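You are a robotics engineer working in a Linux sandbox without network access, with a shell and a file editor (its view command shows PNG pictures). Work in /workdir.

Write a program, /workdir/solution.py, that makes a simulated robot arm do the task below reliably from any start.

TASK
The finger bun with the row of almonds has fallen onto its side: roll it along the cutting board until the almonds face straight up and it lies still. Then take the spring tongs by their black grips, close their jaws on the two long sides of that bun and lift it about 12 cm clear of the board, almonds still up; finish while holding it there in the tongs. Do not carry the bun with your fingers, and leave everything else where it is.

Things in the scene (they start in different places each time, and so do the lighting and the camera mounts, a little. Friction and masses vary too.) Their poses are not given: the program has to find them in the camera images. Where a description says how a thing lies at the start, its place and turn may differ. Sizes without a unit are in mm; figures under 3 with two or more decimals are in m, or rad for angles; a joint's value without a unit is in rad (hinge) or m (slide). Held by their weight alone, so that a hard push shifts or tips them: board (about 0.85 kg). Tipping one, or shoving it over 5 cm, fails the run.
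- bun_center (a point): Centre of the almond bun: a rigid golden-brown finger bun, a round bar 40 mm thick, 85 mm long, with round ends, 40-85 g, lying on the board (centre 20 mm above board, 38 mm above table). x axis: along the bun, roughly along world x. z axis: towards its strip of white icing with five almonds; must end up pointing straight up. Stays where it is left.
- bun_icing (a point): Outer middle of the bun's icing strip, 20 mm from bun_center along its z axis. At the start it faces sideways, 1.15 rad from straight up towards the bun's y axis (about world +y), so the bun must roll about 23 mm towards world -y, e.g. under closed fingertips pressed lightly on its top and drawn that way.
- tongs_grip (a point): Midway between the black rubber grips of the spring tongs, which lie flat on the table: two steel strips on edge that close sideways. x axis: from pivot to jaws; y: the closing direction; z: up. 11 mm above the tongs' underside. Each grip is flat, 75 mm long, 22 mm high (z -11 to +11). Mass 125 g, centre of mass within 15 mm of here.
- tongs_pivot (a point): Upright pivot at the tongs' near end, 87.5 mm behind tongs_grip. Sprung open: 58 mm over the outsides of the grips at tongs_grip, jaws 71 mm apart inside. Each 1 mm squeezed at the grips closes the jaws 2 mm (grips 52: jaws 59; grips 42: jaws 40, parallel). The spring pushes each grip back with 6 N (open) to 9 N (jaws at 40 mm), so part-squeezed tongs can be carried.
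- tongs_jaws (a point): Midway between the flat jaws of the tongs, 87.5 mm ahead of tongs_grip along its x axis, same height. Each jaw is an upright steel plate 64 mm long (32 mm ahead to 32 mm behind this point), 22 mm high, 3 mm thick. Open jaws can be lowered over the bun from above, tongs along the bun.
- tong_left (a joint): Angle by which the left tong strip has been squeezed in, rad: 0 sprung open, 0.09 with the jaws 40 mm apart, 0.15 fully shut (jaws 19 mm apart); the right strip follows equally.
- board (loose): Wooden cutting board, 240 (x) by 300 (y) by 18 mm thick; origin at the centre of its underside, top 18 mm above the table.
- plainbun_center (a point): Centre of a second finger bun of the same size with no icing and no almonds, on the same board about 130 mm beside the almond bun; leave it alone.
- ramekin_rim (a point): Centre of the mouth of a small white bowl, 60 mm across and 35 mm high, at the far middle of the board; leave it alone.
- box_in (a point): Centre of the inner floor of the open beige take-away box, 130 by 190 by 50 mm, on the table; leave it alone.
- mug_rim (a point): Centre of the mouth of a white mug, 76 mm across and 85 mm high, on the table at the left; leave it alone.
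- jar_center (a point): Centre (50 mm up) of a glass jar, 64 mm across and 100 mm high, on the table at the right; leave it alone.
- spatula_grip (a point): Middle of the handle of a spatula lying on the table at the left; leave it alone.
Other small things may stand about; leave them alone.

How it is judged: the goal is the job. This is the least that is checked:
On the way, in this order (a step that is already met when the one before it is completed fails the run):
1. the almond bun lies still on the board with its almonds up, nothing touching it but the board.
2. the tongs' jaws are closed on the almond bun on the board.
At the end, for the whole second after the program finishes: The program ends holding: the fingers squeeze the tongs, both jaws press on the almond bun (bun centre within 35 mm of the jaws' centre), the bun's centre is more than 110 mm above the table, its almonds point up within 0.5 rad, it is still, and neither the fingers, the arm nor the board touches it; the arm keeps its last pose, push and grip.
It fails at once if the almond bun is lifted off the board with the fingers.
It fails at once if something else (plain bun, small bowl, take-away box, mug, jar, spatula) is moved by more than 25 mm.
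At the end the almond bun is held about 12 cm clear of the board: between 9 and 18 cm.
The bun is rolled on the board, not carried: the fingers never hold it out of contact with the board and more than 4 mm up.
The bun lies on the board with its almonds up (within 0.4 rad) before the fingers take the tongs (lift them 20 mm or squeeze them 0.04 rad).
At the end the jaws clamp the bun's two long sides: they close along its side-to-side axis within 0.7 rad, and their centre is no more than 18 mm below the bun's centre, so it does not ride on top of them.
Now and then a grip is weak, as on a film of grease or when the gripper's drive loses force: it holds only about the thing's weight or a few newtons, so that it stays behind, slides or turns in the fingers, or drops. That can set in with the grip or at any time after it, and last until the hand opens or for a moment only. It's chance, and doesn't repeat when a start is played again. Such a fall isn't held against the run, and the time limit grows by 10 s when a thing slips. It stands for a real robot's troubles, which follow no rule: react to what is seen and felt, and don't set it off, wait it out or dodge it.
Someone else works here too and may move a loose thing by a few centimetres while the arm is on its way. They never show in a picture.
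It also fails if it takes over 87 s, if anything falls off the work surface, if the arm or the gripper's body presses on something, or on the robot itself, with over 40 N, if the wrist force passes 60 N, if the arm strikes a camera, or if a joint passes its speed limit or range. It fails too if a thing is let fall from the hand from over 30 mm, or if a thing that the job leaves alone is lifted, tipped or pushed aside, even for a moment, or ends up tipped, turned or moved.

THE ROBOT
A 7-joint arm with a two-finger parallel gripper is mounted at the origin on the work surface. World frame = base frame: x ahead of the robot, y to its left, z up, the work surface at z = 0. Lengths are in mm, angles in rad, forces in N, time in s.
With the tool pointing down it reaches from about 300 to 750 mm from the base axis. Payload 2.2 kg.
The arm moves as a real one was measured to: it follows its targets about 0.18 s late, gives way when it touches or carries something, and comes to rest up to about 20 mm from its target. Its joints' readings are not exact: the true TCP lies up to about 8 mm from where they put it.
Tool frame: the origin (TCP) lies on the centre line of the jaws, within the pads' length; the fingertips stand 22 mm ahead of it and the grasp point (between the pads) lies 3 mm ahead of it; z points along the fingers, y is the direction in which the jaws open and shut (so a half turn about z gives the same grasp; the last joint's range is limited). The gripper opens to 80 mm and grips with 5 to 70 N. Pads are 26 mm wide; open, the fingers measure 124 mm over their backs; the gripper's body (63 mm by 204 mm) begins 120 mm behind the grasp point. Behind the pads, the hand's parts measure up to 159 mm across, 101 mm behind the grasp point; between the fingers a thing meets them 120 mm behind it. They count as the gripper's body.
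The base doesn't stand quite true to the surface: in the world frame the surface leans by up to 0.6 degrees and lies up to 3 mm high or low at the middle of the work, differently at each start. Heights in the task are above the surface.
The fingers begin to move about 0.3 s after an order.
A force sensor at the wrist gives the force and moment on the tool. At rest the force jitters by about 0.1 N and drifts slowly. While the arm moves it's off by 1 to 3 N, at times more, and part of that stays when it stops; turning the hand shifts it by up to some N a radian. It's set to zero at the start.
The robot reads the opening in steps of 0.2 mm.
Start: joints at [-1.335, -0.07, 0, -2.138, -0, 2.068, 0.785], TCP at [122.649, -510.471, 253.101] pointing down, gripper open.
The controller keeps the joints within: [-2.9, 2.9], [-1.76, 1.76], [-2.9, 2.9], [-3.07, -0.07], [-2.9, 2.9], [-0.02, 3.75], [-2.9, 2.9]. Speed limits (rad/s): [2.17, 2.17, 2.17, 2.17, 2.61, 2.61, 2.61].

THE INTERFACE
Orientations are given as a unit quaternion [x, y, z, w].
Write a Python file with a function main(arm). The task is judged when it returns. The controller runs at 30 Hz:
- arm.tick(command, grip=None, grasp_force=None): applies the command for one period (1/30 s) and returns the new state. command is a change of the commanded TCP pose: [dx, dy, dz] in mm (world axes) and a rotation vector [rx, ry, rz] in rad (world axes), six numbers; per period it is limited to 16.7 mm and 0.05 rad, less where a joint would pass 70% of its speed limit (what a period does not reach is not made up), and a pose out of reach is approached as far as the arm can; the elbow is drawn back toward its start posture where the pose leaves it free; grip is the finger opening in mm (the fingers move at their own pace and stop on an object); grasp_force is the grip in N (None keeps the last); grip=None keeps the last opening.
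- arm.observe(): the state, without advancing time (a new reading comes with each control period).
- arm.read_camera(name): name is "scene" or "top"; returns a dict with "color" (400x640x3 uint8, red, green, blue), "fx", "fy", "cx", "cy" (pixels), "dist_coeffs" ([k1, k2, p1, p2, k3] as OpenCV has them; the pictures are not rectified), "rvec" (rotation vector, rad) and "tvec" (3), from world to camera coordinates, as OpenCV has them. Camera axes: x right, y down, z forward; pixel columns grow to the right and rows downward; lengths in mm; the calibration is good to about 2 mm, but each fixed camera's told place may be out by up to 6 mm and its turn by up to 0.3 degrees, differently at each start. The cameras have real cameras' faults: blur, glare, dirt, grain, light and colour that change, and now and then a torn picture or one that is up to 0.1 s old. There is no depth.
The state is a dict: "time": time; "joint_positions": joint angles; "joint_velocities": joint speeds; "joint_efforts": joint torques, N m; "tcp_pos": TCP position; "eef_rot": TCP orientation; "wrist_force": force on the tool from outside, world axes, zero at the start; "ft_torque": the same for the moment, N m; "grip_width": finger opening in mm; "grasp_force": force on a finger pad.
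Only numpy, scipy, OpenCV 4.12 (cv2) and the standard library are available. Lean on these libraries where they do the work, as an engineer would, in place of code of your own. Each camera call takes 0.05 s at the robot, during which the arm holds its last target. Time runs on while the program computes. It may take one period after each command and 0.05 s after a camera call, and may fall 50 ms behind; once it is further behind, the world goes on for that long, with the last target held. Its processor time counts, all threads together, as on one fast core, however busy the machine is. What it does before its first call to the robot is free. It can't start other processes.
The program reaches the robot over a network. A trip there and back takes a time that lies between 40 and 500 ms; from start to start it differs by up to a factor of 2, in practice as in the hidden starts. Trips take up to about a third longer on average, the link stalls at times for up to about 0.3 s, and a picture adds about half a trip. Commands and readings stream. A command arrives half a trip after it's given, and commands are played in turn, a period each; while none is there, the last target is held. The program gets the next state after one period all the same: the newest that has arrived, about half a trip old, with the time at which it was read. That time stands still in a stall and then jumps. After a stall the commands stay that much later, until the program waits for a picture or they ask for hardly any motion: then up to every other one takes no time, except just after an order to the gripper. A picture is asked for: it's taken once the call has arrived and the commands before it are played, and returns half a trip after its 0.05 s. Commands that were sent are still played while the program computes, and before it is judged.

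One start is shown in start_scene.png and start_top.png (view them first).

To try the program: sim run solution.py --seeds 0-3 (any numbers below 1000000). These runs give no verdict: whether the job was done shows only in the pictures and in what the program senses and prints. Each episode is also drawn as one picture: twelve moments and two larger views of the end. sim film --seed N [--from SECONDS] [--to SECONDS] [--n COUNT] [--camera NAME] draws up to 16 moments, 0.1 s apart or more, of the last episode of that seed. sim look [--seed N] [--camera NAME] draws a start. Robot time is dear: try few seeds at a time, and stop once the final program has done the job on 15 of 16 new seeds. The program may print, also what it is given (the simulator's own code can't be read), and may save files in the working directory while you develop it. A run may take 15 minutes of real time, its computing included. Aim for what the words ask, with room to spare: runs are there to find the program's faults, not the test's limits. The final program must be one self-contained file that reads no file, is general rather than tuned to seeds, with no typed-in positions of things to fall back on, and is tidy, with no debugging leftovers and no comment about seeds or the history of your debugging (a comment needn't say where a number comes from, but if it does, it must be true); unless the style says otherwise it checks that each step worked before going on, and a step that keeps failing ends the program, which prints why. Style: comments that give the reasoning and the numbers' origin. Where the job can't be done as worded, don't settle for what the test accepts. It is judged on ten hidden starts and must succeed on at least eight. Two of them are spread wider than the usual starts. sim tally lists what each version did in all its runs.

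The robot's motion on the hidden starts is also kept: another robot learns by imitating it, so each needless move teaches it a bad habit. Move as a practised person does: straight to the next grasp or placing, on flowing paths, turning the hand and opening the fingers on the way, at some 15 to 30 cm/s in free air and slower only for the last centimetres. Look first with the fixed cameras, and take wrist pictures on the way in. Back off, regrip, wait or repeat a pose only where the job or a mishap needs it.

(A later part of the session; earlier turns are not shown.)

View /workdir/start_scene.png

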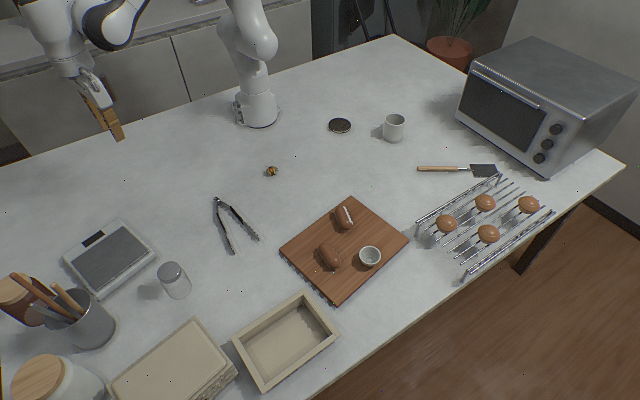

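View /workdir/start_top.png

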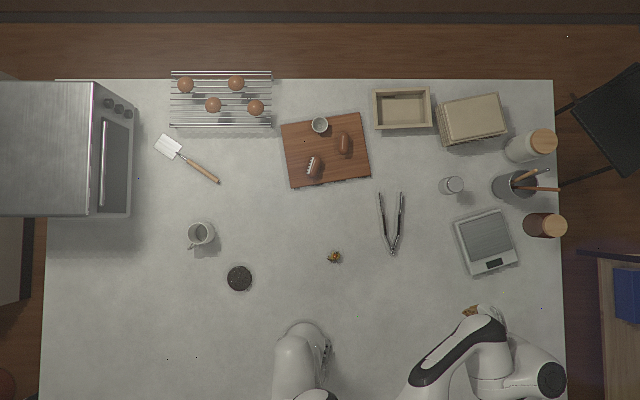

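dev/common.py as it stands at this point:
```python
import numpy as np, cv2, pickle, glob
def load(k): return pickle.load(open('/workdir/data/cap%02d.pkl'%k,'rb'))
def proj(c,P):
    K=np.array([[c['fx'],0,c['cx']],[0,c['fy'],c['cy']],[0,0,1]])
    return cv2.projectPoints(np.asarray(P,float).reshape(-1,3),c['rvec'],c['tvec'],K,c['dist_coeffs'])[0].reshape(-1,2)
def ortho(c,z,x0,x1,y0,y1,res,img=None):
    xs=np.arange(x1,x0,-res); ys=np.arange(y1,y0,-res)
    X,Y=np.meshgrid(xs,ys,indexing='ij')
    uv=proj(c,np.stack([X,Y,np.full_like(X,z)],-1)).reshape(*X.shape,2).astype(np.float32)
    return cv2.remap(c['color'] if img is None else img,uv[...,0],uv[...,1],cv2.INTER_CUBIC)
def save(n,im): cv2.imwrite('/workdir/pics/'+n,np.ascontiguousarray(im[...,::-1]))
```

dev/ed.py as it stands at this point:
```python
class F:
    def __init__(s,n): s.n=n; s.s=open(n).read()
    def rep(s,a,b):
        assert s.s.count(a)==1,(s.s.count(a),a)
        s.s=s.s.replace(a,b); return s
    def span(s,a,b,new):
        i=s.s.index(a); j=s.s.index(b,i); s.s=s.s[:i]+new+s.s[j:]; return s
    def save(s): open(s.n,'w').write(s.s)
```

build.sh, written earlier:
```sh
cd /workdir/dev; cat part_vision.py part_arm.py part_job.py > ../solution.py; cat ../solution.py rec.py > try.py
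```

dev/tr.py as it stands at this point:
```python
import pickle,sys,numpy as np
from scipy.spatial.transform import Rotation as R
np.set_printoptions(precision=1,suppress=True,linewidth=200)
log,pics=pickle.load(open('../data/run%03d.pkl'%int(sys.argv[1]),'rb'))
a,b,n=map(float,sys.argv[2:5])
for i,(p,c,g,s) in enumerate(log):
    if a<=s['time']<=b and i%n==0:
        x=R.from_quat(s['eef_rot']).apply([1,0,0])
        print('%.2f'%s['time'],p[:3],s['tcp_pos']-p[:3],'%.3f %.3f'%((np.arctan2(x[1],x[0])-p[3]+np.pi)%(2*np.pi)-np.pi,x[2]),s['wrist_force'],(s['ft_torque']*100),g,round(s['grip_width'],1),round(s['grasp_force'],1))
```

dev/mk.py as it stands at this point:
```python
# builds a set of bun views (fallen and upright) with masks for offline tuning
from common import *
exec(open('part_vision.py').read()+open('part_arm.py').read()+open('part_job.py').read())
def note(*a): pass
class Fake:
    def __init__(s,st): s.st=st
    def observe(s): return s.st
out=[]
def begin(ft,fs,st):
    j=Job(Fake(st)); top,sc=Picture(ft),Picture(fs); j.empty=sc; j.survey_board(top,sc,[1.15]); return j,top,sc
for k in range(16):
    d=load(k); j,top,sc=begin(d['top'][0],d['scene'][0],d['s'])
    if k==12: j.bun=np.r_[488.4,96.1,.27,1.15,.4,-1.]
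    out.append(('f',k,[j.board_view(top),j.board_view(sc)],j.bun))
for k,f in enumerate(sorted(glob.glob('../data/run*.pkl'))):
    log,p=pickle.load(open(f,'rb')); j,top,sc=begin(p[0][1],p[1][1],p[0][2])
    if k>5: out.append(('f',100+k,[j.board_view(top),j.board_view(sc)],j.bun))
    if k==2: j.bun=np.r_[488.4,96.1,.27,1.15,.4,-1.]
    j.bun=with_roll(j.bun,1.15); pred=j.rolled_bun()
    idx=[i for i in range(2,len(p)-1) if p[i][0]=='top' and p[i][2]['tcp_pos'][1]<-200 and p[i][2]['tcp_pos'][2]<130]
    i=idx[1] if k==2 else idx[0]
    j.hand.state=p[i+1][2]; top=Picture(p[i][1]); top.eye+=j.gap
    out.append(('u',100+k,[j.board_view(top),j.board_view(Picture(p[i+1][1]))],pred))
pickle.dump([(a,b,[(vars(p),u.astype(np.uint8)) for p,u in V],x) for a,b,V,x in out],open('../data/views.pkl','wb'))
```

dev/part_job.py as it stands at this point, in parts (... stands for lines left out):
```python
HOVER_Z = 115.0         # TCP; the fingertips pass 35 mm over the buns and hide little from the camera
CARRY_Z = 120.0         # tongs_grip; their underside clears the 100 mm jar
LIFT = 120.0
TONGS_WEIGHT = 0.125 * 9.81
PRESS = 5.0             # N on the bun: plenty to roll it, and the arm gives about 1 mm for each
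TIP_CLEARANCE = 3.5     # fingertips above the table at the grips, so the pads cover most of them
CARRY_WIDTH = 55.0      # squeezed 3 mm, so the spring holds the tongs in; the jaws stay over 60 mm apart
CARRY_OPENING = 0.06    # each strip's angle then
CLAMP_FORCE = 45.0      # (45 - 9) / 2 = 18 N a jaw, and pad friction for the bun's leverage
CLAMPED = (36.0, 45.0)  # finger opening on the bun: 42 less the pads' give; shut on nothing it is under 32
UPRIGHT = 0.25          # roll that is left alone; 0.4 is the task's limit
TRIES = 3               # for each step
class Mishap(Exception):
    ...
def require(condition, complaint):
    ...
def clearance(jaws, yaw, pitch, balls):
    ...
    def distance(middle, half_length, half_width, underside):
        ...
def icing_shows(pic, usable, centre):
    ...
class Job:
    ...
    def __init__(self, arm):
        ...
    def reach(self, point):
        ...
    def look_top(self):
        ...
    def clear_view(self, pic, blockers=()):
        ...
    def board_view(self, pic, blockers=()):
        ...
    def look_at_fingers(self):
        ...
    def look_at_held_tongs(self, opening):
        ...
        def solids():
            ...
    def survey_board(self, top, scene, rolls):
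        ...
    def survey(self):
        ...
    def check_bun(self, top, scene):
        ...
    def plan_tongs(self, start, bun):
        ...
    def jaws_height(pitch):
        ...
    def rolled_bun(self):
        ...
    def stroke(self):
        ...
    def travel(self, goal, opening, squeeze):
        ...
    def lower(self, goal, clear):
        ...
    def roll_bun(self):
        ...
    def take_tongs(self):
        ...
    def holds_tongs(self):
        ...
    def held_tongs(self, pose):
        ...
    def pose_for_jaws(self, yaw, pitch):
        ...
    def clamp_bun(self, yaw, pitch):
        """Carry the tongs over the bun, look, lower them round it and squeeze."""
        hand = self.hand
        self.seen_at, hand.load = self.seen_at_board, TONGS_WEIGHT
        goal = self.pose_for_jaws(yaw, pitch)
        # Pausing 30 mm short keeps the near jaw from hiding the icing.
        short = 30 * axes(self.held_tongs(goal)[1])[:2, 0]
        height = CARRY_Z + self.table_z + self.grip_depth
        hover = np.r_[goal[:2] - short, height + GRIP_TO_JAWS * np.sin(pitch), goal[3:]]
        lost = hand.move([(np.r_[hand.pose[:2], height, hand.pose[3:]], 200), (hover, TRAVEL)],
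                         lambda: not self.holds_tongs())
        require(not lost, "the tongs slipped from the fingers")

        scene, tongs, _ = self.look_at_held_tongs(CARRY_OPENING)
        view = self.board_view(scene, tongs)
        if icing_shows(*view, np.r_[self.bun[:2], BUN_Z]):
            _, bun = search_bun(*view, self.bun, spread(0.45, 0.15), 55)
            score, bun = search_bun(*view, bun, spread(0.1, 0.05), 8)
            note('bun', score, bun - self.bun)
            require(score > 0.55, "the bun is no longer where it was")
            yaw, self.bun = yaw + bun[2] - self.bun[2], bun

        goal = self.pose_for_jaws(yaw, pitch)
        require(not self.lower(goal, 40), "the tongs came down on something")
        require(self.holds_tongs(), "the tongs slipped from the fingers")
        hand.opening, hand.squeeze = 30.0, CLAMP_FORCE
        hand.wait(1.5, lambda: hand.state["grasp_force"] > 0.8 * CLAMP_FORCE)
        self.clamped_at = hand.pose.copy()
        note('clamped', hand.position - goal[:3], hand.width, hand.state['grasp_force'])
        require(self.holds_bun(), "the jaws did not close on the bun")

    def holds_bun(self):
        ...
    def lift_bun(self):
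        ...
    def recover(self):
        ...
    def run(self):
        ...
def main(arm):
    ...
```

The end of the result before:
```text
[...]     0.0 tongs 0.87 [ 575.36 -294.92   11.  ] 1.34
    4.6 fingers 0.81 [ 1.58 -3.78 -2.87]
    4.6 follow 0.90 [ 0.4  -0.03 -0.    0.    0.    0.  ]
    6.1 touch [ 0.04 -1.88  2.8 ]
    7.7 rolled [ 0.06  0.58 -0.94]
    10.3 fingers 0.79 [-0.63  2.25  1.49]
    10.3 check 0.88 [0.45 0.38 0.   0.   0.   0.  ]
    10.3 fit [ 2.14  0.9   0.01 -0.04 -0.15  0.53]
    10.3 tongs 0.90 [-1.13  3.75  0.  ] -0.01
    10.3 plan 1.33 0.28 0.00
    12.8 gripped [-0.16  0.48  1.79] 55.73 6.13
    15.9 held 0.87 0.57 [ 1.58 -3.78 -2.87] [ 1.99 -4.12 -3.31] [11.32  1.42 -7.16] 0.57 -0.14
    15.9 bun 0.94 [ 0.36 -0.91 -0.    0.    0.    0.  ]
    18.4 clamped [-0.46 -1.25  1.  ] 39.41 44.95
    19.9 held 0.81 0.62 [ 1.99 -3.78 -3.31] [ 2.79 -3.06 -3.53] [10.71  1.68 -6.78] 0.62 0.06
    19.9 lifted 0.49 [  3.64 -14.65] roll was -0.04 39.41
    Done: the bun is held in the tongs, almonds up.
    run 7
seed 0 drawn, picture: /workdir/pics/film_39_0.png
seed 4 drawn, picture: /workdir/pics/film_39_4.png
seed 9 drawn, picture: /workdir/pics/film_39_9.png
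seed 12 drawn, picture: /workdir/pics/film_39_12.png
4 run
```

```bash
cd /workdir/dev; cat > show2.py <<'E'
from common import *
import sys
from scipy.spatial.transform import Rotation as R
ims=[]
for k in sys.argv[1:]:
    log,pics=pickle.load(open('../data/run%03d.pkl'%int(k),'rb'))
    sc=[p for p in pics[2:] if p[0]=='scene']
    for (n,c,s),dz in ((sc[-2],-55),(sc[-1],-5)):
        x=R.from_quat(s['eef_rot']).apply([1,0,0]); x*=np.sign(x[0])
        p=proj(c,s['tcp_pos']+x*80+[0,0,dz])[0]
        im=cv2.resize(cv2.getRectSubPix(c['color'],(74,74),tuple(np.round(p)+.5)),(444,444),interpolation=cv2.INTER_CUBIC)
        ims.append(np.uint8(np.clip(im*(220/np.percentile(im,99)),0,255)))
        cv2.putText(ims[-1],'%s %.1f'%(k,s['time']),(5,20),0,.7,(255,255,0),2)
while len(ims)%4: ims.append(ims[0]*0)
save('a.png',np.vstack([np.hstack(ims[i:i+4]) for i in range(0,len(ims),4)]))
E
python3 show2.py 6 7 8 9; python3 tr.py 7 17.2 19 1;  python3 tr.py 8 5 8.2 3
```

View /workdir/pics/a.png

```text
17.21 [411.7  52.6  82.1] [-1.2 -1.5 20.8] -0.001 0.006 [ 0.7  0.2 -1.1] [-1.   4.8 -2.1] 55.0 55.1 5.7
17.23 [411.7  52.6  80.1] [-1.  -1.2 20.9] -0.001 0.006 [ 1.   0.4 -1.5] [-1.   2.5  0.4] 55.0 55.1 5.7
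17.26 [411.7  52.6  78.1] [-0.9 -0.9 21.1] -0.001 0.005 [ 0.4 -0.6 -1.7] [ 0.7  8.5 -2.3] 55.0 55.1 5.7
17.29 [411.7  52.6  76.1] [-0.7 -0.5 20.9] -0.000 0.005 [ 0.1 -0.4 -1.9] [ 2.4 11.6 -0.5] 55.0 55.1 5.7
17.33 [411.7  52.6  74.1] [-0.5 -0.2 20.4] 0.000 0.004 [ 0.   0.3 -1.4] [ 2.1  7.  -0.1] 55.0 55.1 5.7
17.38 [411.7  52.6  72.1] [-0.2 -0.4 20.1] 0.001 0.004 [ 0.2  0.4 -0.7] [ 0.5  9.  -1. ] 55.0 55.1 5.7
17.40 [411.7  52.6  70.1] [ 0.  -0.6 20.8] 0.002 0.004 [-0.3  0.1 -0.9] [ 1.   9.9 -2.3] 55.0 55.1 5.7
17.44 [411.7  52.6  68.1] [ 0.4 -1.2 20.6] 0.002 0.004 [-0.1 -0.3 -0.6] [-0.5  6.7 -1.7] 55.0 55.1 5.7
17.48 [411.7  52.6  66.1] [ 0.6 -1.6 20.7] 0.001 0.004 [ 0.  -0.4 -0.8] [-2.   9.2  0.2] 55.0 55.1 5.7
17.50 [411.7  52.6  64.2] [ 0.7 -2.  21.3] 0.001 0.004 [ 0.  -0.6 -1.2] [-3.   8.7 -1.3] 55.0 55.1 5.7
17.53 [411.7  52.6  62.4] [ 0.9 -2.4 21.3] 0.000 0.004 [ 0.1 -0.3 -0.7] [-0.2  8.4 -1. ] 55.0 55.1 5.7
17.57 [411.7  52.6  60.8] [ 1.  -2.8 20.5] -0.000 0.004 [ 0.5 -0.4 -0.9] [-0.9  6.2 -2.6] 55.0 55.1 5.7
17.61 [411.7  52.6  59.5] [ 1.  -3.1 19.9] -0.001 0.004 [ 0.5 -0.3 -1.3] [-3.9 10.3 -2.5] 55.0 55.1 5.7
17.64 [411.7  52.6  58.5] [ 0.9 -3.2 18.9] -0.001 0.004 [-0.  -0.8 -1. ] [-3.1  8.6 -0.5] 55.0 55.1 5.7
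17.68 [411.7  52.6  57.8] [ 0.8 -3.1 17.6] -0.001 0.004 [-0.3 -1.1 -1. ] [-2.6  9.6 -1.3] 55.0 55.1 5.7
17.71 [411.7  52.6  57.4] [ 0.7 -2.9 16. ] -0.002 0.004 [ 0.3 -1.3 -0.6] [-3.9  7.7  0.3] 55.0 55.1 5.7
17.74 [411.7  52.6  57.2] [ 0.6 -2.5 14.3] -0.002 0.004 [-0.2 -1.1 -1.6] [-4.7  8.8 -0.5] 55.0 55.1 5.7
17.77 [411.7  52.6  57.1] [ 0.5 -2.1 12.8] -0.002 0.004 [-0.6 -0.7 -1.3] [-3.7  9.4 -1. ] 55.0 55.1 5.7
17.81 [411.7  52.6  57.1] [ 0.4 -1.4 10.5] -0.002 0.004 [-0.3 -0.9 -1.4] [-1.2 11.6 -1.9] 55.0 55.1 5.7
17.84 [411.7  52.6  57.1] [ 0.3 -0.9  8.7] -0.001 0.004 [-0.8 -0.5 -1.7] [ 0.6  7.9 -0.6] 30.0 55.1 5.7
17.87 [411.7  52.6  57.1] [ 0.3 -0.5  7.5] -0.001 0.004 [-0.4 -0.5 -0.9] [ 2.2  7.3 -0.5] 30.0 55.1 5.7
17.90 [411.7  52.6  57.1] [ 0.2 -0.1  5.9] -0.001 0.003 [ 0.3 -0.4 -1.2] [ 3.   8.2 -1. ] 30.0 55.1 5.7
17.93 [411.7  52.6  57.1] [0.1 0.2 4.5] -0.001 0.003 [ 0.2 -0.4 -0.4] [1.6 7.1 0.1] 30.0 55.1 5.7
17.98 [411.7  52.6  57.1] [-0.1  0.3  3.2] -0.001 0.002 [ 0.5 -0.5 -0.6] [ 2.5  9.2 -3. ] 30.0 55.1 5.7
17.99 [411.7  52.6  57.1] [-0.1  0.3  2.7] -0.000 0.002 [ 0.6 -0.3 -0.5] [ 3.   9.7 -2.4] 30.0 55.1 5.7
18.03 [411.7  52.6  57.1] [-0.3  0.   1.8] -0.000 0.001 [ 0.3 -0.2 -1.1] [ 2.2  7.4 -1.2] 30.0 55.1 5.7
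18.06 [411.7  52.6  57.1] [-0.4 -0.2  1.4] -0.000 0.001 [ 0.1  0.1 -1.2] [ 2.4  7.4 -0.8] 30.0 55.1 5.7
18.11 [411.7  52.6  57.1] [-0.6 -0.8  1. ] -0.001 -0.000 [-0.2 -0.6 -1.4] [-1.9  9.5 -1. ] 30.0 55.1 5.7
18.13 [411.7  52.6  57.1] [-0.5 -1.2  1. ] -0.001 -0.000 [-0.2 -0.7 -1.4] [-4.3 13.8 -1.9] 30.0 55.1 5.7
18.16 [411.7  52.6  57.1] [-0.5 -1.5  1. ] -0.002 -0.000 [ 0.6 -0.3 -1.1] [-3.3  0.1 -1.4] 30.0 55.1 5.7
18.20 [411.7  52.6  57.1] [-0.4 -2.   1. ] -0.002 -0.000 [ 0.1 -0.3 -1.1] [-5.3  7.3  0.3] 30.0 55.1 5.7
18.23 [411.7  52.6  57.1] [-0.3 -2.2  1. ] -0.003 -0.000 [ 0.4 -0.3 -0.8] [-3.7  5.2 -1.6] 30.0 55.1 5.7
18.27 [411.7  52.6  57.1] [-0.3 -2.4  1. ] -0.003 -0.000 [ 0.2 -0.2 -1.2] [-6.1  5.6 -1.2] 30.0 53.5 6.0
18.31 [411.7  52.6  57.1] [-0.3 -2.4  1. ] -0.003 -0.000 [ 0.1  0.  -1.1] [-4.6  5.5 -0.5] 30.0 51.0 6.5
18.34 [411.7  52.6  57.1] [-0.4 -2.3  1. ] -0.003 -0.000 [ 0.1 -0.1 -1.1] [-5.8 11.   2.9] 30.0 48.2 7.2
18.37 [411.7  52.6  57.1] [-0.3 -2.   1. ] -0.002 -0.000 [ 0.5 -0.1 -1.1] [-0.4  4.6 -1.5] 30.0 45.8 7.6
18.40 [411.7  52.6  57.1] [-0.4 -1.7  1. ] -0.002 -0.000 [ 0.3 -0.3 -0.9] [-0.8  9.9 -3.1] 30.0 42.7 8.3
18.44 [411.7  52.6  57.1] [-0.5 -1.2  1. ] -0.001 -0.000 [ 0.2  0.  -0.7] [14.1  9.7 15.6] 30.0 39.4 45.0
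18.48 [411.7  52.6  57.1] [-0.5 -0.9  1. ] -0.000 -0.000 [ 0.3 -0.2 -1. ] [-4.6  4.5 -2.2] 30.0 39.4 44.9
18.51 [411.7  52.6  57.1] [-0.5 -0.6  1. ] -0.000 -0.000 [ 0.3 -0.3 -1.5] [-6.5  4.9 -2.3] 30.0 39.4 44.9
18.54 [411.7  52.6  57.2] [-0.6 -0.4  0.9] 0.000 -0.000 [-0.  -0.6 -1.1] [-5.   3.1 -2. ] 30.0 39.4 44.9
18.57 [411.7  52.6  57.6] [-0.6 -0.2  0.5] 0.000 -0.000 [ 0.1 -0.8 -0.8] [-4.5  5.6 -1.2] 30.0 39.4 44.9
18.61 [411.7  52.6  58.2] [-0.6 -0.1 -0.1] 0.001 -0.000 [ 0.  -1.  -0.9] [-4.1  7.  -3. ] 30.0 39.4 44.9
18.64 [411.7  52.6  59.4] [-0.6 -0.2 -1.3] 0.000 -0.000 [ 0.1 -0.5 -1.1] [4.6 9.5 1.3] 30.0 39.4 44.9
18.66 [411.7  52.6  61.1] [-0.6 -0.2 -2.9] 0.000 -0.000 [ 0.2 -0.4 -1.2] [ 6.9  8.4 -0.2] 30.0 39.4 44.9
18.68 [411.7  52.6  63.4] [-0.6 -0.2 -5.3] 0.000 -0.000 [ 0.3 -0.5 -0.9] [ 5.3  7.9 -0.3] 30.0 39.4 44.9
18.74 [411.7  52.6  66.4] [-0.6 -0.5 -8.3] -0.000 -0.000 [ 0.4 -0.3 -0.8] [ 7.   9.  -0.5] 30.0 39.4 44.9
18.77 [411.7  52.6  70. ] [ -0.5  -0.7 -11.9] -0.001 0.000 [ 0.4 -0.3 -0.9] [7.7 7.9 0.1] 30.0 39.4 44.9
18.81 [411.7  52.6  74.2] [ -0.5  -1.  -16.1] -0.002 0.000 [ 0.4 -0.4 -0.8] [ 5.1 10.5 -1.8] 30.0 39.4 44.9
18.83 [411.7  52.6  78.9] [ -0.5  -1.1 -20.8] -0.002 0.000 [ 0.6 -0.  -0.7] [ 5.2  9.5 -1.9] 30.0 39.4 44.9
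18.88 [411.7  52.6  83.9] [ -0.3  -1.3 -25.7] -0.002 0.000 [ 0.2 -0.4 -1. ] [-1.3 12.6 -1.4] 30.0 39.4 44.9
18.91 [411.7  52.6  89.1] [ -0.1  -1.4 -30.8] -0.003 0.001 [ 0.1 -0.6 -1.5] [-1.1 17.2 -2.2] 30.0 39.4 44.9
18.94 [411.7  52.6  94.4] [  0.1  -1.4 -35.8] -0.003 0.001 [ 0.8 -0.4 -1.8] [-2.7 11.6 -2.4] 30.0 39.4 44.9
18.98 [411.7  52.6  99.8] [  0.1  -1.4 -40.5] -0.003 0.000 [ 1.  -0.1 -2.3] [-2.9 14.4 -1.6] 30.0 39.4 44.9
5.08 [524.8 -40.   91.4] [-10.5   0.5  22. ] -0.002 -0.001 [3.  1.1 0.3] [-6.8  0.2  3.5] 0.0 0.5 0.0
5.18 [525.1 -40.1  88.4] [-7.8  0.4 20.9] -0.002 0.004 [3.2 0.3 0.5] [-4.3 -0.5  1.8] 0.0 0.5 0.0
5.29 [525.1 -40.1  85.9] [-4.5 -0.1 15.4] -0.001 0.006 [3.2 0.3 0.7] [-6.2 -2.6  4.1] 0.0 0.5 0.0
5.39 [525.1 -40.1  83.4] [-2.4 -0.5 10.3] -0.001 0.005 [ 2.5  0.1 -0.2] [-6.4 -1.2  2.5] 0.0 0.5 0.0
5.49 [525.1 -40.1  80.9] [-1.3 -0.7  7.2] -0.001 0.004 [ 3.7 -0.  -0.5] [-10.2  -2.5   2.3] 0.0 0.5 0.0
5.59 [525.1 -40.1  78.4] [-0.6 -0.5  7.1] -0.001 0.004 [3.  1.  4.3] [14.8 16.9  1.7] 0.0 0.5 2.6
5.69 [524.4 -40.7  80.3] [1.1 0.8 5.4] -0.000 0.006 [2.8 0.5 3.9] [ 6.  15.4  3.6] 0.0 0.5 2.0
5.80 [523.7 -41.1  80.2] [2.4 1.6 5.6] 0.000 0.007 [2.7 0.8 3.9] [12.8  8.5  2.6] 0.0 0.5 2.0
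5.89 [521.4 -42.4  80. ] [4.6 2.5 5.6] 0.000 0.006 [2.2 1.3 4. ] [31.7 22.   2.5] 0.0 0.5 2.3
5.97 [518.1 -44.2  79.9] [7.9 3.9 5.6] -0.000 0.005 [2.6 1.3 4.6] [31.9 19.5  1.4] 0.0 0.5 2.4
6.09 [514.6 -46.2  79.9] [11.3  4.4  5.9] -0.002 0.005 [3.1 1.4 3.5] [26.2  9.4  4.8] 0.0 0.5 1.8
6.18 [511.1 -48.1  79.7] [13.4  4.3  6.1] -0.004 0.004 [2.9 1.2 4.1] [26.3 14.1  4. ] 0.0 0.5 2.0
6.29 [507.6 -50.1  79.5] [13.5  3.3  6.2] -0.003 0.001 [2.4 0.9 4.4] [24.3 15.   1.7] 0.0 0.5 2.0
6.39 [504.1 -52.   79.5] [13.4  3.   6.4] -0.002 0.001 [2.7 0.4 4. ] [21.3 15.1  4.5] 0.0 0.5 1.9
6.49 [500.6 -54.   79.3] [13.5  3.   6.5] -0.002 0.002 [2.9 1.1 4. ] [21.1 12.6  1.4] 0.0 0.5 2.0
6.58 [497.1 -55.9  79.2] [14.1  3.3  6.6] -0.001 0.004 [2.4 1.2 4. ] [18.9  9.7  1.8] 0.0 0.5 2.0
6.69 [493.6 -57.9  79. ] [13.8  3.1  6.8] -0.001 0.004 [3.2 0.6 3.8] [19.4  5.9  1.8] 0.0 0.5 2.1
6.79 [490.2 -59.8  78.9] [13.3  2.8  6.9] -0.001 0.002 [2.7 0.9 3.4] [15.8  5.5  3.9] 0.0 0.5 1.9
6.89 [487.  -61.6  78.7] [12.5  2.2  7. ] -0.001 -0.000 [3.2 0.9 3.8] [12.9  6.3  4.1] 0.0 0.5 1.8
6.99 [485.  -62.7  78.6] [11.1  1.1  6.9] -0.001 0.000 [3.5 0.6 3.9] [16.5 12.4  2.9] 0.0 0.5 1.9
7.09 [484.4 -63.   78.5] [ 8.4 -0.4  6.6] -0.001 0.001 [2.5 0.2 3.7] [10.7 16.4  4. ] 0.0 0.5 1.9
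7.19 [484.3 -63.   78.3] [ 5.3 -2.   6.4] -0.001 0.001 [ 3.  -0.1  3.3] [-1.6  9.1  1.6] 0.0 0.5 1.7
7.28 [484.3 -63.   78. ] [ 3.  -3.   6.4] -0.002 -0.001 [ 2.9 -0.3  3.3] [-13.9   7.3   3.3] 0.0 0.5 1.5
7.38 [484.3 -63.   78. ] [ 1.6 -3.5  6.3] -0.003 -0.002 [ 3.1 -0.4  2.6] [-23.6  -0.3   3.7] 0.0 0.5 1.4
7.50 [484.3 -63.   79.1] [ 1.5 -3.3  5.1] -0.002 -0.002 [ 3.2 -0.5  2.7] [-28.8  -2.6   1.9] 0.0 0.5 1.4
7.59 [484.3 -63.   84.2] [ 1.8 -3.   0.1] -0.002 -0.002 [ 2.7 -0.6  2.7] [-25.7   3.    3.4] 0.0 0.5 1.4
7.69 [484.4 -63.9  94.6] [  2.3  -2.  -10.1] 0.001 -0.000 [ 3.  -0.3  2.6] [-19.5   6.4   3.2] 0.0 0.5 1.4
7.78 [485.  -69.9 105.9] [  1.9   4.1 -21.4] 0.018 0.000 [ 3.  -0.3  2.1] [-21.    5.2   4.3] 0.0 0.5 1.4
7.89 [486.4 -85.2 112.8] [  0.8  19.1 -26. ] 0.060 0.002 [ 4.3  0.8 -0.9] [-0.3 -5.4  3.5] 0.0 0.5 0.0
7.99 [ 488.5 -108.6  114.9] [ -3.2  40.5 -22. ] 0.119 -0.001 [ 2.7  2.3 -1.3] [10.9  3.   4.1] 0.0 0.5 0.0
8.09 [ 491.  -135.2  115. ] [ -5.7  59.1 -11.9] 0.176 -0.003 [ 2.4  0.2 -1.1] [9.5 2.3 4.4] 80.0 0.5 0.0
8.19 [ 493.4 -162.1  115. ] [-6.3 70.3 -1.9] 0.211 0.000 [ 2.9 -0.3  0.6] [ 9.9 -1.2  4.9] 80.0 0.5 0.0
```

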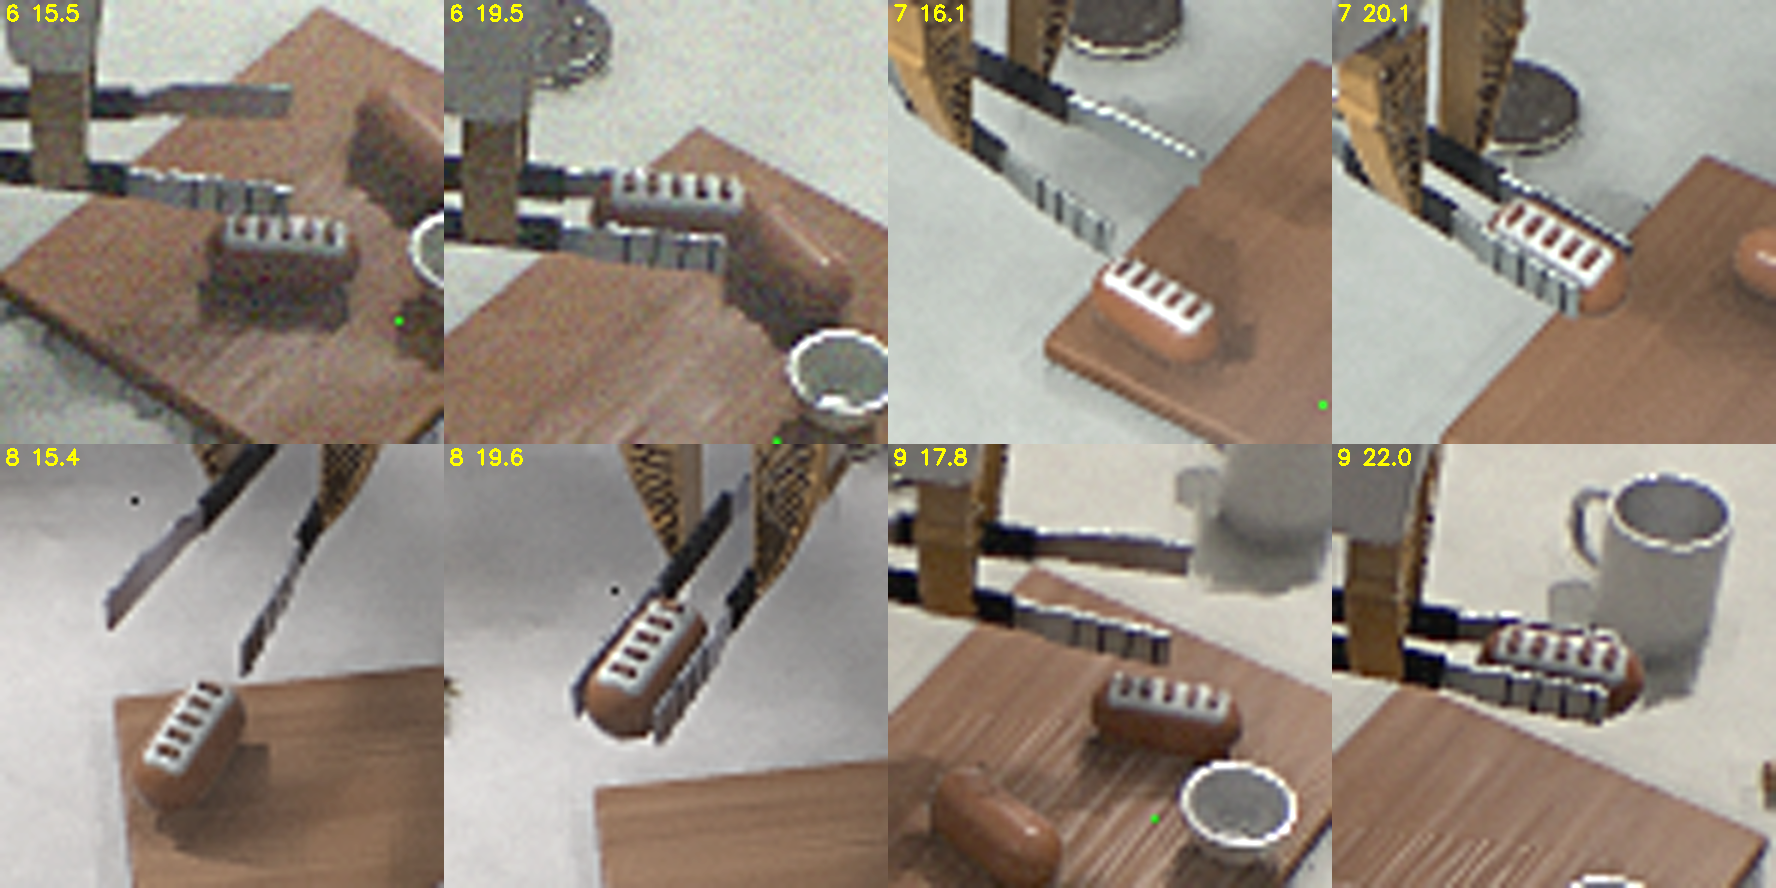

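```bash
cd /workdir/dev; cp part_job.py job_keep.py; python3 - <<'E'
from ed import F
f=F('part_job.py')
f.rep("        hand.opening, hand.squeeze = 30.0, CLAMP_FORCE\n","""        hand.wait(.6,lambda:False); keep=self.seen_at; side=axes(self.bun[2])[:,1]
        sc,tg,jaws=self.look_at_held_tongs(CARRY_OPENING)
        note('LOW jaws-bun lateral', (sc.on_plane(sc.project(jaws),BUN_Z)-np.r_[self.bun[:2],BUN_Z])@side, 'hand', (hand.position-goal[:3])@side, 'side', side)
        hand.opening, hand.squeeze = 30.0, CLAMP_FORCE
""")
f.rep("""        require(self.holds_bun(), "the jaws did not""","""        sc=hand.look('scene'); s_,b_=search_bun(sc,self.clear_view(sc),self.bun,np.zeros(1),25,margin=0)
        note('ICING moved', s_, (b_-self.bun)[:2]@axes(b_[2])[:2,:2]); self.seen_at=keep
        require(self.holds_bun(), "the jaws did not""").save()
E
sh build.sh; cp job_keep.py part_job.py; cd ..; sim run dev/try.py --seeds 12,1,6,7,8,10
```

```text
seed 12: ran (22.67 s, 0.92 s of it while the program computed)
  peaks (forces smoothed over 0.04 s; joint_speed as a share of its limit): {'wrist_N': 5.41, 'joint_speed': 0.45}
  printed:
    0.0 survey 0.67 [489.26  94.1    0.28   1.25   0.25  -1.1 ] [486.95 258.28   0.34] [ 6.12 -9.47  0.  ]
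    0.0 tongs 0.87 [ 575.36 -294.92   11.  ] 1.34
    4.6 fingers 0.80 [ 1.61 -3.76 -2.88]
    4.6 follow 0.90 [ 0.48 -0.03 -0.    0.    0.    0.  ]
    6.1 touch [ 0.04 -1.88  2.8 ]
    7.7 rolled [-0.09  0.85 -0.98]
    10.3 fingers 0.79 [-1.13  2.07  1.75]
    10.3 check 0.88 [0.32 0.36 0.   0.   0.   0.  ]
    10.3 fit [ 1.98  0.84  0.01 -0.03 -0.21  0.48]
    10.3 tongs 0.90 [-1.18  3.74  0.  ] -0.01
    10.3 plan 1.33 0.28 0.00
    12.8 gripped [0.2  0.28 1.78] 55.42 6.15
    15.9 held 0.87 0.57 [ 1.61 -3.76 -2.88] [ 1.91 -3.96 -3.18] [11.19  1.54 -7.01] 0.56 -0.07
    15.9 bun 0.94 [ 0.39 -1.   -0.01  0.    0.    0.  ]
    18.4 held 0.88 0.46 [ 1.91 -3.76 -3.18] [ 0.75 -2.44 -1.76] [ 7.93  0.35 -5.41] 0.50 -0.17
    18.4 LOW jaws-bun lateral 2.42 hand 0.36 side [-0.27  0.96  0.  ]
    19.3 clamped [-0.54 -0.52  1.03] 39.41 44.86
    19.3 ICING moved 0.79 [  3.91 -29.83]
    21.0 held 0.81 0.63 [ 1.91 -3.76 -3.18] [ 3.05 -3.06 -3.64] [10.79  1.59 -6.81] 0.63 0.09
    21.0 lifted 0.50 [  2.47 -14.12] roll was -0.03 39.41
    Done: the bun is held in the tongs, almonds up.
    run 10
seed 1: ran (23.29 s, 0.88 s of it while the program computed)
  peaks (forces smoothed over 0.04 s; joint_speed as a share of its limit): {'wrist_N': 4.75, 'joint_speed': 0.65}
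  printed:
    0.0 survey 0.86 [531.48  68.    -0.59   1.18  -0.67   0.12] [614.1  150.69  -0.34] [  6.84 -10.64   0.  ]
    0.0 tongs 0.85 [ 531.52 -256.5    11.  ] 2.21
    4.8 fingers 0.83 [-1.98 -3.37 -0.4 ]
    4.8 follow 0.98 [ 0.02 -0.06 -0.    0.    0.    0.  ]
    6.2 touch [ 1.14 -1.99  2.92]
    7.9 rolled [ 4.13 -1.7  -0.64]
    10.2 fingers 0.80 [2.01 4.25 0.86]
    10.2 check 0.88 [ 7.46 -2.69 -0.01  0.    0.    0.  ]
    10.2 fit [ 6.82 -2.71 -0.    0.01 -0.08  0.27]
    10.2 tongs 0.90 [-0.72  3.31  0.  ] 0.01
    10.2 plan 2.21 -0.60 0.00
    12.8 gripped [-1.77 -0.18 -1.15] 55.73 5.73
    16.4 held 0.80 0.36 [-1.98 -3.37 -0.4 ] [-0.4  -1.02 -0.27] [-1.98 -3.37 -0.4 ] 0.36 -0.01
    16.4 bun 0.96 [-0.19  0.05  0.    0.    0.    0.  ]
    18.9 held 0.81 0.33 [-1.98 -3.37 -0.4 ] [-1.58 -0.81  0.73] [-1.98 -3.37 -0.4 ] 0.38 0.19
    18.9 LOW jaws-bun lateral -3.26 hand -3.22 side [0.56 0.83 0.  ]
    19.9 clamped [-1.07 -1.31 -0.43] 39.41 45.02
    19.9 ICING moved 0.87 [ 0.93 -0.5 ]
    21.6 held 0.79 0.31 [-1.98 -3.37 -0.4 ] [ 0.11 -3.28 -1.91] [-1.98 -3.37 -0.4 ] 0.33 0.19
    21.6 lifted 0.75 [-0.04  1.94] roll was 0.01 39.41
    Done: the bun is held in the tongs, almonds up.
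    run 12
seed 6: ran (23.67 s, 0.9 s of it while the program computed)
  peaks (forces smoothed over 0.04 s; joint_speed as a share of its limit): {'wrist_N': 6.11, 'joint_speed': 0.37}
  printed:
    0.0 survey 0.83 [448.37 207.05   0.62   1.16  -0.84  -0.1 ] [532.32  99.21   0.59] [0.75 6.41 0.  ]
    0.0 tongs 0.87 [ 581.27 -360.95   11.  ] -1.79
    4.9 fingers 0.82 [-3.85 -3.2   1.1 ]
    4.9 follow 0.92 [-0.14 -0.34 -0.    0.    0.    0.  ]
    6.2 touch [-1.15 -2.14  5.04]
    7.7 rolled [-0.68  0.22  1.05]
    11.0 fingers 0.74 [-3.49  3.57  4.38]
    11.0 check 0.89 [ 2.44 -4.22  0.    0.    0.    0.  ]
    11.0 fit [ 1.98 -3.07  0.   -0.01 -0.14 -0.01]
    11.0 tongs 0.89 [ 1.98 -3.39  0.  ] 0.00
    11.0 plan -1.79 0.62 0.00
    13.5 gripped [-1.31 -0.51 -1.19] 55.42 5.93
    16.9 held 0.77 0.64 [-3.85 -3.2   1.1 ] [-1.17 -1.59  0.01] [-1.83 -1.68  0.44] 0.66 -0.10
    16.9 bun 0.91 [ 0.43 -1.3   0.02  0.    0.    0.  ]
    19.5 held 0.79 0.60 [-1.83 -1.68  0.44] [-4.3  -2.25  1.92] [-3.25 -3.04  0.75] 0.59 -0.08
    19.5 LOW jaws-bun lateral 1.10 hand -0.85 side [-0.6  0.8  0. ]
    20.3 clamped [-0.16 -0.79  1.16] 39.56 44.74
    20.3 ICING moved 0.82 [ 0.5  -4.28]
    22.1 held 0.79 0.66 [-1.83 -1.68  0.44] [-1.82 -2.03  0.25] [ 5.57  4.87 -1.47] 0.66 -0.02
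    22.1 lifted 0.68 [ 0.04 21.29] roll was -0.01 39.56
    Done: the bun is held in the tongs, almonds up.
    run 13
seed 7: ran (23.0 s, 0.96 s of it while the program computed)
  peaks (forces smoothed over 0.04 s; joint_speed as a share of its limit): {'wrist_N': 4.32, 'joint_speed': 0.56}
  printed:
    0.0 survey 0.86 [535.82 -64.58   0.24   1.2    0.7    0.14] [529.13  98.73  -0.22] [-3.68  6.88  0.  ]
    0.0 tongs 0.83 [ 449.18 -321.75   11.  ] 2.40
    4.7 fingers 0.71 [-9.53  1.03  7.33]
    4.7 follow 0.98 [-0.01  0.    0.    0.    0.    0.  ]
    6.1 touch [-0.94 -0.32  4.02]
    7.7 rolled [-0.47 -0.16 -0.79]
    9.7 fingers 0.84 [-0.2   5.92  3.28]
    9.7 check 0.89 [ 0.63 -0.88  0.01  0.    0.    0.  ]
    9.7 fit [ 0.87 -0.97  0.01 -0.12  0.03  0.21]
    9.7 tongs 0.89 [-2.31  0.42  0.  ] 0.00
    9.7 plan 2.40 0.25 0.00
    12.8 gripped [-1.59  0.02 -1.38] 55.73 5.63
    16.0 held 0.79 0.84 [-9.53  1.03  7.33] [-2.22  6.23  4.88] [-3.42  1.78  3.38] 0.85 -0.00
    16.0 bun 0.92 [ 0.44 -0.04  0.    0.    0.    0.  ]
    18.7 held 0.76 0.44 [-3.42  1.78  4.88] [-3.68  6.08  7.34] [-3.42  1.78  4.88] 0.44 -0.01
    18.7 LOW jaws-bun lateral -0.60 hand -0.73 side [-0.25  0.97  0.  ]
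    19.6 clamped [-0.32 -0.21  0.18] 39.41 45.02
    19.6 ICING moved 0.85 [-0.48 -0.3 ]
    21.4 held 0.79 0.64 [-3.42  1.78  4.88] [-1.48  3.9   4.63] [ 6.6   4.58 -0.76] 0.65 -0.11
    21.4 lifted 0.76 [ 0.24 -3.12] roll was -0.12 39.41
    Done: the bun is held in the tongs, almonds up.
    run 11
seed 8: ran (23.86 s, 0.88 s of it while the program computed)
  peaks (forces smoothed over 0.04 s; joint_speed as a share of its limit): {'wrist_N': 5.6, 'joint_speed': 0.36}; upsets: ['tongs was moved 16 mm at 3.1 s']
  printed:
    0.0 survey 0.86 [556.89 183.38   0.17   1.16  -0.17  -0.73] [607.62  76.51   0.25] [ 8.74 -2.95  0.  ]
    0.0 tongs 0.84 [ 452.04 -253.58   11.  ] -1.37
    5.2 fingers 0.82 [ 3.24 -5.48 -5.36]
    5.2 follow 0.93 [-0.04 -0.04  0.01  0.    0.    0.  ]
    6.8 touch [ 0.41 -3.92  2.82]
    8.3 rolled [ 0.73  0.22 -0.8 ]
    11.2 fingers 0.77 [ 3.39  4.16 -0.58]
    11.2 check 0.91 [ 4.87 -4.65  0.02  0.    0.    0.  ]
    11.2 fit [ 4.84 -3.38  0.02 -0.03 -0.16 -0.08]
    11.2 tongs 0.90 [10.49 14.71  0.  ] -0.00
    11.2 plan -1.37 0.20 0.00
    13.9 gripped [-1.82 -0.95 -0.01] 55.58 5.72
    17.0 held 0.80 0.48 [ 3.24 -5.48 -5.36] [ 2.75 -6.36 -5.41] [11.28 -1.34 -9.63] 0.51 -0.17
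    17.0 bun 0.94 [ 0.15 -1.06  0.    0.    0.    0.  ]
    19.5 held 0.83 0.51 [ 3.24 -5.48 -5.41] [ 1.38 -3.71 -3.03] [ 10.97  -2.63 -10.09] 0.53 -0.13
    19.5 LOW jaws-bun lateral -0.52 hand -1.74 side [-0.2   0.98  0.  ]
    20.4 clamped [-0.36 -1.07 -0.64] 39.41 44.96
    20.4 ICING moved 0.78 [  1.77 -23.92]
    22.2 held 0.77 0.58 [ 3.24 -5.48 -5.41] [ 3.31 -4.9  -5.16] [11.62  0.09 -9.22] 0.58 0.02
    22.2 lifted 0.48 [-4.95 27.9 ] roll was -0.03 39.41
    Done: the bun is held in the tongs, almonds up.
    run 14
seed 10: ran (23.97 s, 0.92 s of it while the program computed)
  peaks (forces smoothed over 0.04 s; joint_speed as a share of its limit): {'wrist_N': 6.32, 'joint_speed': 0.59}
  printed:
    0.0 survey 0.88 [625.68  -4.56  -0.07   1.18  -0.72   0.53] [632.07 104.5   -0.06] [2.44 6.13 0.  ]
    0.0 tongs 0.87 [ 506.42 -315.2    11.  ] -2.76
    4.7 fingers 0.58 [-10.18   8.36  11.28]
    4.7 follow 0.96 [-0.41 -0.02 -0.    0.    0.    0.  ]
    6.3 touch [-1.42 -5.24  4.44]
    8.0 rolled [-0.44  0.91 -3.57]
    10.8 fingers 0.84 [3.87 8.68 1.76]
    10.8 check 0.91 [0.31 3.16 0.06 0.   0.   0.  ]
    10.8 fit [ 1.06  1.77  0.06 -0.01 -0.03  0.14]
    10.8 tongs 0.91 [ 2.82 -1.46 -0.  ] -0.02
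    10.8 plan 0.37 3.13 0.00
    13.5 gripped [-0.31 -1.15 -1.04] 55.58 5.77
    17.1 held 0.82 0.81 [-10.18   8.36  11.28] [-1.83  8.66  5.67] [-4.64  4.72  5.61] 0.84 0.02
    17.1 bun 0.89 [-0.32 -0.13 -0.    0.    0.    0.  ]
    19.7 held 0.80 0.71 [-4.64  8.36  5.67] [-0.21  5.38  1.1 ] [-2.49  3.98  1.96] 0.71 0.02
    19.7 LOW jaws-bun lateral -6.84 hand -1.40 side [0.01 1.   0.  ]
    20.6 clamped [-1.35 -1.27 -1.24] 39.56 44.84
    20.6 ICING moved 0.76 [  1.63 -13.16]
    22.3 held 0.83 0.76 [-4.64  8.36  5.67] [0.18 4.53 0.4 ] [-0.08  3.8   0.21] 0.76 -0.01
    22.3 lifted 0.43 [-6.98 10.52] roll was -0.01 39.56
    Done: the bun is held in the tongs, almonds up.
    run 15
seed 1 drawn, picture: /workdir/pics/film_45_1.png
seed 6 drawn, picture: /workdir/pics/film_45_6.png
seed 7 drawn, picture: /workdir/pics/film_45_7.png
seed 8 drawn, picture: /workdir/pics/film_45_8.png
seed 10 drawn, picture: /workdir/pics/film_45_10.png
seed 12 drawn, picture: /workdir/pics/film_45_12.png
6 run
```

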